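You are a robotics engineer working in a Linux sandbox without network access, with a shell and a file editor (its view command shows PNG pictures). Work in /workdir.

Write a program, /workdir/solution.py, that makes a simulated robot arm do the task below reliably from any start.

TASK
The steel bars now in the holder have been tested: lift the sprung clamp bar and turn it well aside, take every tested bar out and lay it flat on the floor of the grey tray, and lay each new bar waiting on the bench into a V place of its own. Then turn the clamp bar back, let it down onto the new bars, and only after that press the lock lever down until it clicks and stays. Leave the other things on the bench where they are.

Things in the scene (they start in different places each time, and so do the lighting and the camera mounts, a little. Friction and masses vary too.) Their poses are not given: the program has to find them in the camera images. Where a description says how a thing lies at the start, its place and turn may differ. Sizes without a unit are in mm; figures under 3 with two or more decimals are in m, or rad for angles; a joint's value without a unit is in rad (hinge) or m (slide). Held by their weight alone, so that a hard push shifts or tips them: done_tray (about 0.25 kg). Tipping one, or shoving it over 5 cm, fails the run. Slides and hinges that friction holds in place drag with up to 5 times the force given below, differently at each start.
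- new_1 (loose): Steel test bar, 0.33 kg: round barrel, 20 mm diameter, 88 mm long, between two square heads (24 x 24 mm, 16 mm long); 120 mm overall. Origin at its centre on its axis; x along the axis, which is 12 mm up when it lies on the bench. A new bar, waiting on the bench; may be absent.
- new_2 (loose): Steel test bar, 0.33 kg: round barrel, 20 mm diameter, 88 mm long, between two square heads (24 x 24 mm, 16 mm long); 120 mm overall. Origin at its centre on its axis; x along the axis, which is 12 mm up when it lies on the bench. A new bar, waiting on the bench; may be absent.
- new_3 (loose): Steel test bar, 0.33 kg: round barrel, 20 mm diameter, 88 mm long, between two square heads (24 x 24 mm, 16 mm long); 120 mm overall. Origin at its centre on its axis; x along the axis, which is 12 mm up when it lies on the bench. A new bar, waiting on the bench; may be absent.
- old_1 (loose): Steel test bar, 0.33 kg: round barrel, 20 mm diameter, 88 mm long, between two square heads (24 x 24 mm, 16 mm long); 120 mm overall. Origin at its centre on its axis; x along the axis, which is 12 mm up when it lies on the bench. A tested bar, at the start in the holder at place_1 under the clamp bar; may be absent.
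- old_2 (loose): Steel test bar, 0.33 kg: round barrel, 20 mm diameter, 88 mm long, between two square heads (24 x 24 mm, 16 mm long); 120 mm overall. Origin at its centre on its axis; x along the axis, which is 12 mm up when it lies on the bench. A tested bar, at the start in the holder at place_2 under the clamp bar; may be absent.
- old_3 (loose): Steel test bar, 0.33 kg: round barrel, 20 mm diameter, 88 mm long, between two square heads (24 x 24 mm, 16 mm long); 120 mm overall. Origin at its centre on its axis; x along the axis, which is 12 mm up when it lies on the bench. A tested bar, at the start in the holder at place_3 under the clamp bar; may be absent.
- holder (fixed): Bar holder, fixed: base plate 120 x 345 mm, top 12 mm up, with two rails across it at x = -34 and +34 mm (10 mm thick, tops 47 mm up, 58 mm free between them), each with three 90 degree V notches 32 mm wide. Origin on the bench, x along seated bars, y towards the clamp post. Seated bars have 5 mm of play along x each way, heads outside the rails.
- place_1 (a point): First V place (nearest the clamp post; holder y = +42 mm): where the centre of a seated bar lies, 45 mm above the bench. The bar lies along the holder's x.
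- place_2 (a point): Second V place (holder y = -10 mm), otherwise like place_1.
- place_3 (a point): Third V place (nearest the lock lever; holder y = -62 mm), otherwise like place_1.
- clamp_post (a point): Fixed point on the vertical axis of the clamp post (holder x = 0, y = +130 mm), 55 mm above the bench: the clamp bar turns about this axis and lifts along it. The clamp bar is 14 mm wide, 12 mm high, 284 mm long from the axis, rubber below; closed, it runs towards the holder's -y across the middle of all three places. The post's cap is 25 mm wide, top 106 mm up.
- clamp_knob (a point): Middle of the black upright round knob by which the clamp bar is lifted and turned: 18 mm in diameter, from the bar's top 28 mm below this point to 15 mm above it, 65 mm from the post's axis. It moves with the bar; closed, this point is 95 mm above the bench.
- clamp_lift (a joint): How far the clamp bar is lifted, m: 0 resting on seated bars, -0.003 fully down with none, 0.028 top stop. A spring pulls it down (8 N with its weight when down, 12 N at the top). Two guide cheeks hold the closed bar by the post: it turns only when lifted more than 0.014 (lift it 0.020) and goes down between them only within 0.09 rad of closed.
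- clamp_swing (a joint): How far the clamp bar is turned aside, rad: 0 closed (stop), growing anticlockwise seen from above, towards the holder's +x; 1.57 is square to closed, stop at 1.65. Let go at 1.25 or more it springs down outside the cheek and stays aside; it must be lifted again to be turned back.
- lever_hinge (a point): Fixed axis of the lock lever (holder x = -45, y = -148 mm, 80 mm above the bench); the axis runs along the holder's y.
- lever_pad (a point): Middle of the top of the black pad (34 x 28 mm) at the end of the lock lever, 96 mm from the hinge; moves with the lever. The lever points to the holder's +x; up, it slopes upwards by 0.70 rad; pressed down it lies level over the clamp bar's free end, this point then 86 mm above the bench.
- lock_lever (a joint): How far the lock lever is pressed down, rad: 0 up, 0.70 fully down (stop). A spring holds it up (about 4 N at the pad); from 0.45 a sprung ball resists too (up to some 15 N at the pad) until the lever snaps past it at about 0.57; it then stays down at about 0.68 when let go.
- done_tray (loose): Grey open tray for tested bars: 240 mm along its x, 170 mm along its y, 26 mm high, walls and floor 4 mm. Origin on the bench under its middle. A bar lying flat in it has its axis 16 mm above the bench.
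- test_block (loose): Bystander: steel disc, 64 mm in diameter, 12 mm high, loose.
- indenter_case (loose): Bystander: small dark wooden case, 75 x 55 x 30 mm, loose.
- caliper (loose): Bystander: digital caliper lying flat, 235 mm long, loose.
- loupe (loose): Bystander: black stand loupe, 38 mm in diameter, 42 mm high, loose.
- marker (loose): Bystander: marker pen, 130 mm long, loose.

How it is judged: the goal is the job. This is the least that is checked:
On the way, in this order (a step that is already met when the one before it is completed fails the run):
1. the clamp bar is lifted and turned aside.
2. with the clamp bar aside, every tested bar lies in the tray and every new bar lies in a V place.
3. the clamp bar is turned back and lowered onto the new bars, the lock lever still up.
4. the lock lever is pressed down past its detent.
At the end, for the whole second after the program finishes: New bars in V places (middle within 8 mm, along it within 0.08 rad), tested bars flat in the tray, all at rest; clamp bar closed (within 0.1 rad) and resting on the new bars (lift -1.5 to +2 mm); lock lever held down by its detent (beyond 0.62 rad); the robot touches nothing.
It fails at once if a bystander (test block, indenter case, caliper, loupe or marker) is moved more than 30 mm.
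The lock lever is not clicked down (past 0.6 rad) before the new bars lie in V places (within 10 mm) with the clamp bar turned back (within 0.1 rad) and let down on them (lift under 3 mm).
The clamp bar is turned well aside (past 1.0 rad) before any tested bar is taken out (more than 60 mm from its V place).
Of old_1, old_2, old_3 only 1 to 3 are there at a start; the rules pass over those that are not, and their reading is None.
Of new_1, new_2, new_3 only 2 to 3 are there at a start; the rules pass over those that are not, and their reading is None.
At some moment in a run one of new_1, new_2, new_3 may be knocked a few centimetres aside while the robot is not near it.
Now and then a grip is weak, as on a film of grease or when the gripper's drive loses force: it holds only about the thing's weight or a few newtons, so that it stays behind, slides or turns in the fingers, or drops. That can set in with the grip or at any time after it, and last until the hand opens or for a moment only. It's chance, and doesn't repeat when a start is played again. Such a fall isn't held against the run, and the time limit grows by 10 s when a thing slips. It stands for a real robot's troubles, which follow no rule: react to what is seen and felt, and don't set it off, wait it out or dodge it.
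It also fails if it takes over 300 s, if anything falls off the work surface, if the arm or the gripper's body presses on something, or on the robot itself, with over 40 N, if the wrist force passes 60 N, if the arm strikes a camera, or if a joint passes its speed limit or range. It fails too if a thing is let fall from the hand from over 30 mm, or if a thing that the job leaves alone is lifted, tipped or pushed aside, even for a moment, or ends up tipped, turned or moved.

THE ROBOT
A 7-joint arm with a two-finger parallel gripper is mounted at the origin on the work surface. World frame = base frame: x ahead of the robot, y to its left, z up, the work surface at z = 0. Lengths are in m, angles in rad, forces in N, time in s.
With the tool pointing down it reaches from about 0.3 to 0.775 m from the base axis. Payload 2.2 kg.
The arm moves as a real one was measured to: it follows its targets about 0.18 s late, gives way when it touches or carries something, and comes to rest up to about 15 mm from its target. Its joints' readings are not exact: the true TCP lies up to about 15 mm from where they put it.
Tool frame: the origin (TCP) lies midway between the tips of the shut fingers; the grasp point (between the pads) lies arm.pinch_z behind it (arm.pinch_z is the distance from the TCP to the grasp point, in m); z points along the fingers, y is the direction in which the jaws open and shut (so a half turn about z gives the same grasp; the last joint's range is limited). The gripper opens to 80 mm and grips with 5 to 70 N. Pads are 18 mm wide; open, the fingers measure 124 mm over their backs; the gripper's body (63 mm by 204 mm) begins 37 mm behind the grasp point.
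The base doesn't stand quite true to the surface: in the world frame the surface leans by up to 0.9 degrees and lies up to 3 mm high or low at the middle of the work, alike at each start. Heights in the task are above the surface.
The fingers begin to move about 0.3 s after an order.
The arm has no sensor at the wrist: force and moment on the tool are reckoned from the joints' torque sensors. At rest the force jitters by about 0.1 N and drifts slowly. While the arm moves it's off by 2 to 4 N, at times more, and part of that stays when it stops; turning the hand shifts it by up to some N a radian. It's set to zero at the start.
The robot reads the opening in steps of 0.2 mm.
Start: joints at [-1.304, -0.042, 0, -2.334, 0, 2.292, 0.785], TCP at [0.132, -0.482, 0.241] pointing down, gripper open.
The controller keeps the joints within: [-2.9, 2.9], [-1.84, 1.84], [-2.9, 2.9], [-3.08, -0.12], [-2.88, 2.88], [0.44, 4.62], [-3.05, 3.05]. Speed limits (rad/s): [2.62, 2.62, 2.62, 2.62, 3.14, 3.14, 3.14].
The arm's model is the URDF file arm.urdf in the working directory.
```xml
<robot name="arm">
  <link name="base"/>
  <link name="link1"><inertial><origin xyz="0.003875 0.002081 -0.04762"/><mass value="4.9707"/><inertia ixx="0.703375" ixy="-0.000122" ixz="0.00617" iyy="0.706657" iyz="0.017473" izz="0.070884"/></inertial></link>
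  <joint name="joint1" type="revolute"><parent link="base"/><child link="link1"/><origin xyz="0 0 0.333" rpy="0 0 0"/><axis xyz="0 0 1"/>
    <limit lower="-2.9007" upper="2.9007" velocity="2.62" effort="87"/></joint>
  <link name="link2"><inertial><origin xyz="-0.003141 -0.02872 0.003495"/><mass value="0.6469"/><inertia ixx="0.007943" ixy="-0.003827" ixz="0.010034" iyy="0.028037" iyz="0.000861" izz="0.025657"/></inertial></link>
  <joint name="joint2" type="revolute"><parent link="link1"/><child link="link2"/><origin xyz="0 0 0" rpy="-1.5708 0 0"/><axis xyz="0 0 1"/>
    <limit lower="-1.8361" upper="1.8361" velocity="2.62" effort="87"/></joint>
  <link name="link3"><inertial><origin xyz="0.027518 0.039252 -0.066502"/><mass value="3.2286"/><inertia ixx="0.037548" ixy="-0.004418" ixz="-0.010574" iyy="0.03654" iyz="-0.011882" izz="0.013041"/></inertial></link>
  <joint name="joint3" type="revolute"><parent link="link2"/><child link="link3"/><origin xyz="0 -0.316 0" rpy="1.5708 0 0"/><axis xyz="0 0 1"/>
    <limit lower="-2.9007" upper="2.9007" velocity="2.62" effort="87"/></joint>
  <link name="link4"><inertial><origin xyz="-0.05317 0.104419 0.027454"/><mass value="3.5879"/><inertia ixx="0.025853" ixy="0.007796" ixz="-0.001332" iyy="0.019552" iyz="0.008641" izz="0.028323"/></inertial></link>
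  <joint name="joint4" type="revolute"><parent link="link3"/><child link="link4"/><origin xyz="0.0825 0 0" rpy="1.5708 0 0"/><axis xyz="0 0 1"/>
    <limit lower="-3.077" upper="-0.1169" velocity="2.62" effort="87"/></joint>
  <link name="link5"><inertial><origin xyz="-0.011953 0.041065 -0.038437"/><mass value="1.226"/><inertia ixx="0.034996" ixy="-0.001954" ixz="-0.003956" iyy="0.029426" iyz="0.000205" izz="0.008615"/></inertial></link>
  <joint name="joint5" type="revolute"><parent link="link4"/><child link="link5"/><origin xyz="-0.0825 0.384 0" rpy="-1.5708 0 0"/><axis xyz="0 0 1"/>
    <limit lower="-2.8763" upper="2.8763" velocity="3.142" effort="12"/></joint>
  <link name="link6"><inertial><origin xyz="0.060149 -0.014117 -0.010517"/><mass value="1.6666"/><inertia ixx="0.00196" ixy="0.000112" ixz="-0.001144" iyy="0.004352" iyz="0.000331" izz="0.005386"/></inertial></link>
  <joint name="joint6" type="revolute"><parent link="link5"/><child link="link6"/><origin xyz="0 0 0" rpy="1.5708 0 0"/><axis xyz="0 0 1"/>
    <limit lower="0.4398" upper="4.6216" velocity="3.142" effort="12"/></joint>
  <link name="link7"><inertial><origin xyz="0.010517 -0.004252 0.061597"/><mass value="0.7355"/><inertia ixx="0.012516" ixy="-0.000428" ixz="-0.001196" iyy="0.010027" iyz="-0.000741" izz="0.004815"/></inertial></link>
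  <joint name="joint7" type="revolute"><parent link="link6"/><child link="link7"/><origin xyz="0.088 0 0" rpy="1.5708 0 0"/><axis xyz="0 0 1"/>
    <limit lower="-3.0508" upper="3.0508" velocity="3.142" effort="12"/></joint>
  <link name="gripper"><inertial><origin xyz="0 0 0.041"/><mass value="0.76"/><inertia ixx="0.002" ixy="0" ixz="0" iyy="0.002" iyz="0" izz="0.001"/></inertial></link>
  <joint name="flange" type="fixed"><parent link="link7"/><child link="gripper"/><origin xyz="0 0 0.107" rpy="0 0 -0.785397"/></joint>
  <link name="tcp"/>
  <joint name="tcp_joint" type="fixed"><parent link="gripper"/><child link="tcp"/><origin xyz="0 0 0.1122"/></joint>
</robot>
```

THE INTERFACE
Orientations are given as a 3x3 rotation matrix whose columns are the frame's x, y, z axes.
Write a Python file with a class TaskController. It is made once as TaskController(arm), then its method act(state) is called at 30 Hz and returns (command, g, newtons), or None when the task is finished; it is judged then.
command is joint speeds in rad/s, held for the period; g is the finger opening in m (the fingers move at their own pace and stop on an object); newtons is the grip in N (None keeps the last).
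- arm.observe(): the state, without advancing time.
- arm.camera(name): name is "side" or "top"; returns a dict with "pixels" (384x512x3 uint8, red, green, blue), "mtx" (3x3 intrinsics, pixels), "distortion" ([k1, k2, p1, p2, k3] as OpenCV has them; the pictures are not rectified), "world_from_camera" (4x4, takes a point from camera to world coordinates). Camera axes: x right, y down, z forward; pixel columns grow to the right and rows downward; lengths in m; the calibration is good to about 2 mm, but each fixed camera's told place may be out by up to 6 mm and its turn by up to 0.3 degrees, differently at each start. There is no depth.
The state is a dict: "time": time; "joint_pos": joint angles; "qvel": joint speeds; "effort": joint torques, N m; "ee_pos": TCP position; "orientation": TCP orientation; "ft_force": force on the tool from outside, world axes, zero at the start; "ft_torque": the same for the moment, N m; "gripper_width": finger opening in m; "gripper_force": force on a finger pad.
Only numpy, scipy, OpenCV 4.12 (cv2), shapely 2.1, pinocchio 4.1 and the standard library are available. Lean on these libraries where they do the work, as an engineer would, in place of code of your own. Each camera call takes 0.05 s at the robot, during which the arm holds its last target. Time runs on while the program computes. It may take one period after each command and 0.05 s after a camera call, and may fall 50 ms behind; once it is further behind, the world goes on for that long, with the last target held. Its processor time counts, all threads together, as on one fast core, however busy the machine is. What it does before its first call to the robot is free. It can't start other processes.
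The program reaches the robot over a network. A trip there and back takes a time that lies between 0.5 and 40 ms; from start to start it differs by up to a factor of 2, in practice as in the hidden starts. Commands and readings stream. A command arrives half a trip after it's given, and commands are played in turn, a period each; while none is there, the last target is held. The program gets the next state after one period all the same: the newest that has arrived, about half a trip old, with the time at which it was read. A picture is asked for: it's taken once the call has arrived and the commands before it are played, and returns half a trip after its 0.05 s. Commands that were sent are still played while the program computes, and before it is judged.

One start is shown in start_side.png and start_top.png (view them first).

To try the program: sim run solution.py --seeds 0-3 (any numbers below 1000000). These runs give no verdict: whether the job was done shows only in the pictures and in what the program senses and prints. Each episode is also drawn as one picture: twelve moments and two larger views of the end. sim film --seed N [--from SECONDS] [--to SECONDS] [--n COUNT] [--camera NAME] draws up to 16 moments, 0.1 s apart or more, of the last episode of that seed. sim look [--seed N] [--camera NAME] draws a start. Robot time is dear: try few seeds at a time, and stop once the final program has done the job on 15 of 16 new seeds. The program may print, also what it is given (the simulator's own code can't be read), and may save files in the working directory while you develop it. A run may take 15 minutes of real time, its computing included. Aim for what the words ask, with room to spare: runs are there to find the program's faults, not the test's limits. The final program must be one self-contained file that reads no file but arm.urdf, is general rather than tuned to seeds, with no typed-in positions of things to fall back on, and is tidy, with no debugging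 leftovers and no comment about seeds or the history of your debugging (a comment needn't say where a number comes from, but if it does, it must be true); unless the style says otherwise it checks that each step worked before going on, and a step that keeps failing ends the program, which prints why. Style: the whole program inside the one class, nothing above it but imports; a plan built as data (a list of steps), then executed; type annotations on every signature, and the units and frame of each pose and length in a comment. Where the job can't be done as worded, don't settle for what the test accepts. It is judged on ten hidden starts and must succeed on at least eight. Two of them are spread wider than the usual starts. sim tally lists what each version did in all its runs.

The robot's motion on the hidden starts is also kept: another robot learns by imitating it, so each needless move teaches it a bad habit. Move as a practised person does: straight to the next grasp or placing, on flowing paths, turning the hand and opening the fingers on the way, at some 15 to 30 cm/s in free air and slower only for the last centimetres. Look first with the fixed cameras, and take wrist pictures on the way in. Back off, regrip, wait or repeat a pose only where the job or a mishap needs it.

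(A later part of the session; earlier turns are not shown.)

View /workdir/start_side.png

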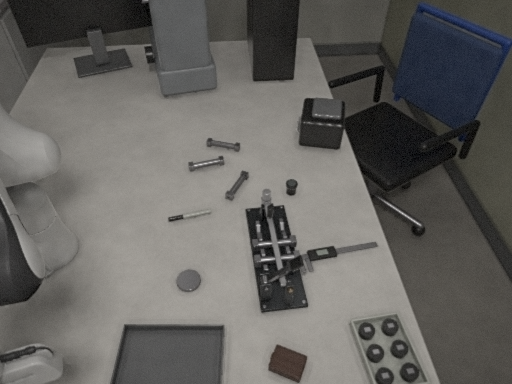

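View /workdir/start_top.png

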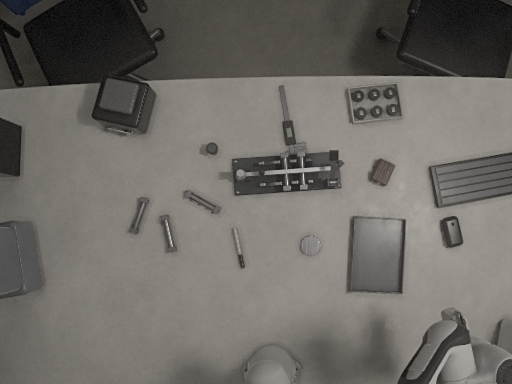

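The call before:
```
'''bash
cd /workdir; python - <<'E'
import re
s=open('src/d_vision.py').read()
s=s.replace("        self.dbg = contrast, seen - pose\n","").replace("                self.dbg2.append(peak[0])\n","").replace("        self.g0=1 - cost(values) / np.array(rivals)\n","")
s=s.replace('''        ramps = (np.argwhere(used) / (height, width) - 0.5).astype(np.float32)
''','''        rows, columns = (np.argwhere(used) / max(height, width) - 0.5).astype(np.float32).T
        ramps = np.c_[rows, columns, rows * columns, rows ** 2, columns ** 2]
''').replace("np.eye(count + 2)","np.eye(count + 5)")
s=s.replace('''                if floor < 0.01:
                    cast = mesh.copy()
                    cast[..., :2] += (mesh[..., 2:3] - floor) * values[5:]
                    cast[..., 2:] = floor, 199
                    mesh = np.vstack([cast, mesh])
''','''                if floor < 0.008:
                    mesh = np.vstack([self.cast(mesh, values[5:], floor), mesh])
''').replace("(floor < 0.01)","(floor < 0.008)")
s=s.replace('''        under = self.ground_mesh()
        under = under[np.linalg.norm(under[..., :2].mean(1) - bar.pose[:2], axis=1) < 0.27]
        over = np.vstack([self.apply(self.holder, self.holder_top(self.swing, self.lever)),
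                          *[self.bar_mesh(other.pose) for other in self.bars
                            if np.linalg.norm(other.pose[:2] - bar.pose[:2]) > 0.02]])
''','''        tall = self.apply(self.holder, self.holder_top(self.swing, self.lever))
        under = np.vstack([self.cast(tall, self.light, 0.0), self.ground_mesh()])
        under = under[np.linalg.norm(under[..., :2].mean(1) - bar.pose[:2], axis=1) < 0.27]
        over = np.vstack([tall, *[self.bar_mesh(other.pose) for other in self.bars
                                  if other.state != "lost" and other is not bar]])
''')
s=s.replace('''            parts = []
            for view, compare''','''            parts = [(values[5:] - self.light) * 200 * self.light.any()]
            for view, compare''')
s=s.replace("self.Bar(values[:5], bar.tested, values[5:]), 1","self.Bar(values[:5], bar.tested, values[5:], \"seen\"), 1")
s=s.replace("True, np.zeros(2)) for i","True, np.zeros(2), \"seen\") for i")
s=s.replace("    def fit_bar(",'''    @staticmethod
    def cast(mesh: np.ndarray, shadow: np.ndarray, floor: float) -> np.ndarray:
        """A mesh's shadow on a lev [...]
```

View /workdir/z.png

```text
0 1.6s [ 0.2 -0.5] new 2 [0.79 0.82 0.31 0.18 0.19 0.56]
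1 2.1s [ 0.5 -0.3] new 3 [0.86 0.82 0.78]
2 1.5s [-0.1 -0.6] new 3 [0.72 0.91 0.88]
3 1.8s [-0.5 -0.5] new 2 [0.71 0.73 0.45 0.22 0.18]
4 1.6s [0.7 0.2] new 2 [0.78 0.9  0.47 0.28 0.23]
5 1.4s [ 0.1 -0.6] new 2 [0.88 0.74 0.16 0.15 0.12]
6 1.7s [0.6 0.1] new 2 [0.82 0.86 0.36 0.31 0.18]
7 1.5s [-0.8 -0.1] new 3 [0.9  0.87 0.79]
8 1.5s [0.5 0.5] new 2 [0.69 0.31 0.64 0.13 0.22]
9 1.6s [ 0.2 -0.5] new 3 [0.86 0.85 0.78]
10 1.5s [ 0.5 -0.4] new 3 [0.78 0.85 0.87]
11 1.9s [0.6 0.5] new 2 [ 0.8   0.71 -0.06  0.18  0.21  0.17]
12 1.7s [-0.2  0.9] new 2 [-0.    0.81  0.82  0.43  0.06  0.56]
13 1.3s [-0.1 -0.4] new 3 [0.85 0.82 0.83]
14 1.5s [-0.5  0.4] new 3 [0.86 0.81 0.8 ]
15 1.6s [-0.3  0.6] new 3 [0.82 0.76 0.83]
```

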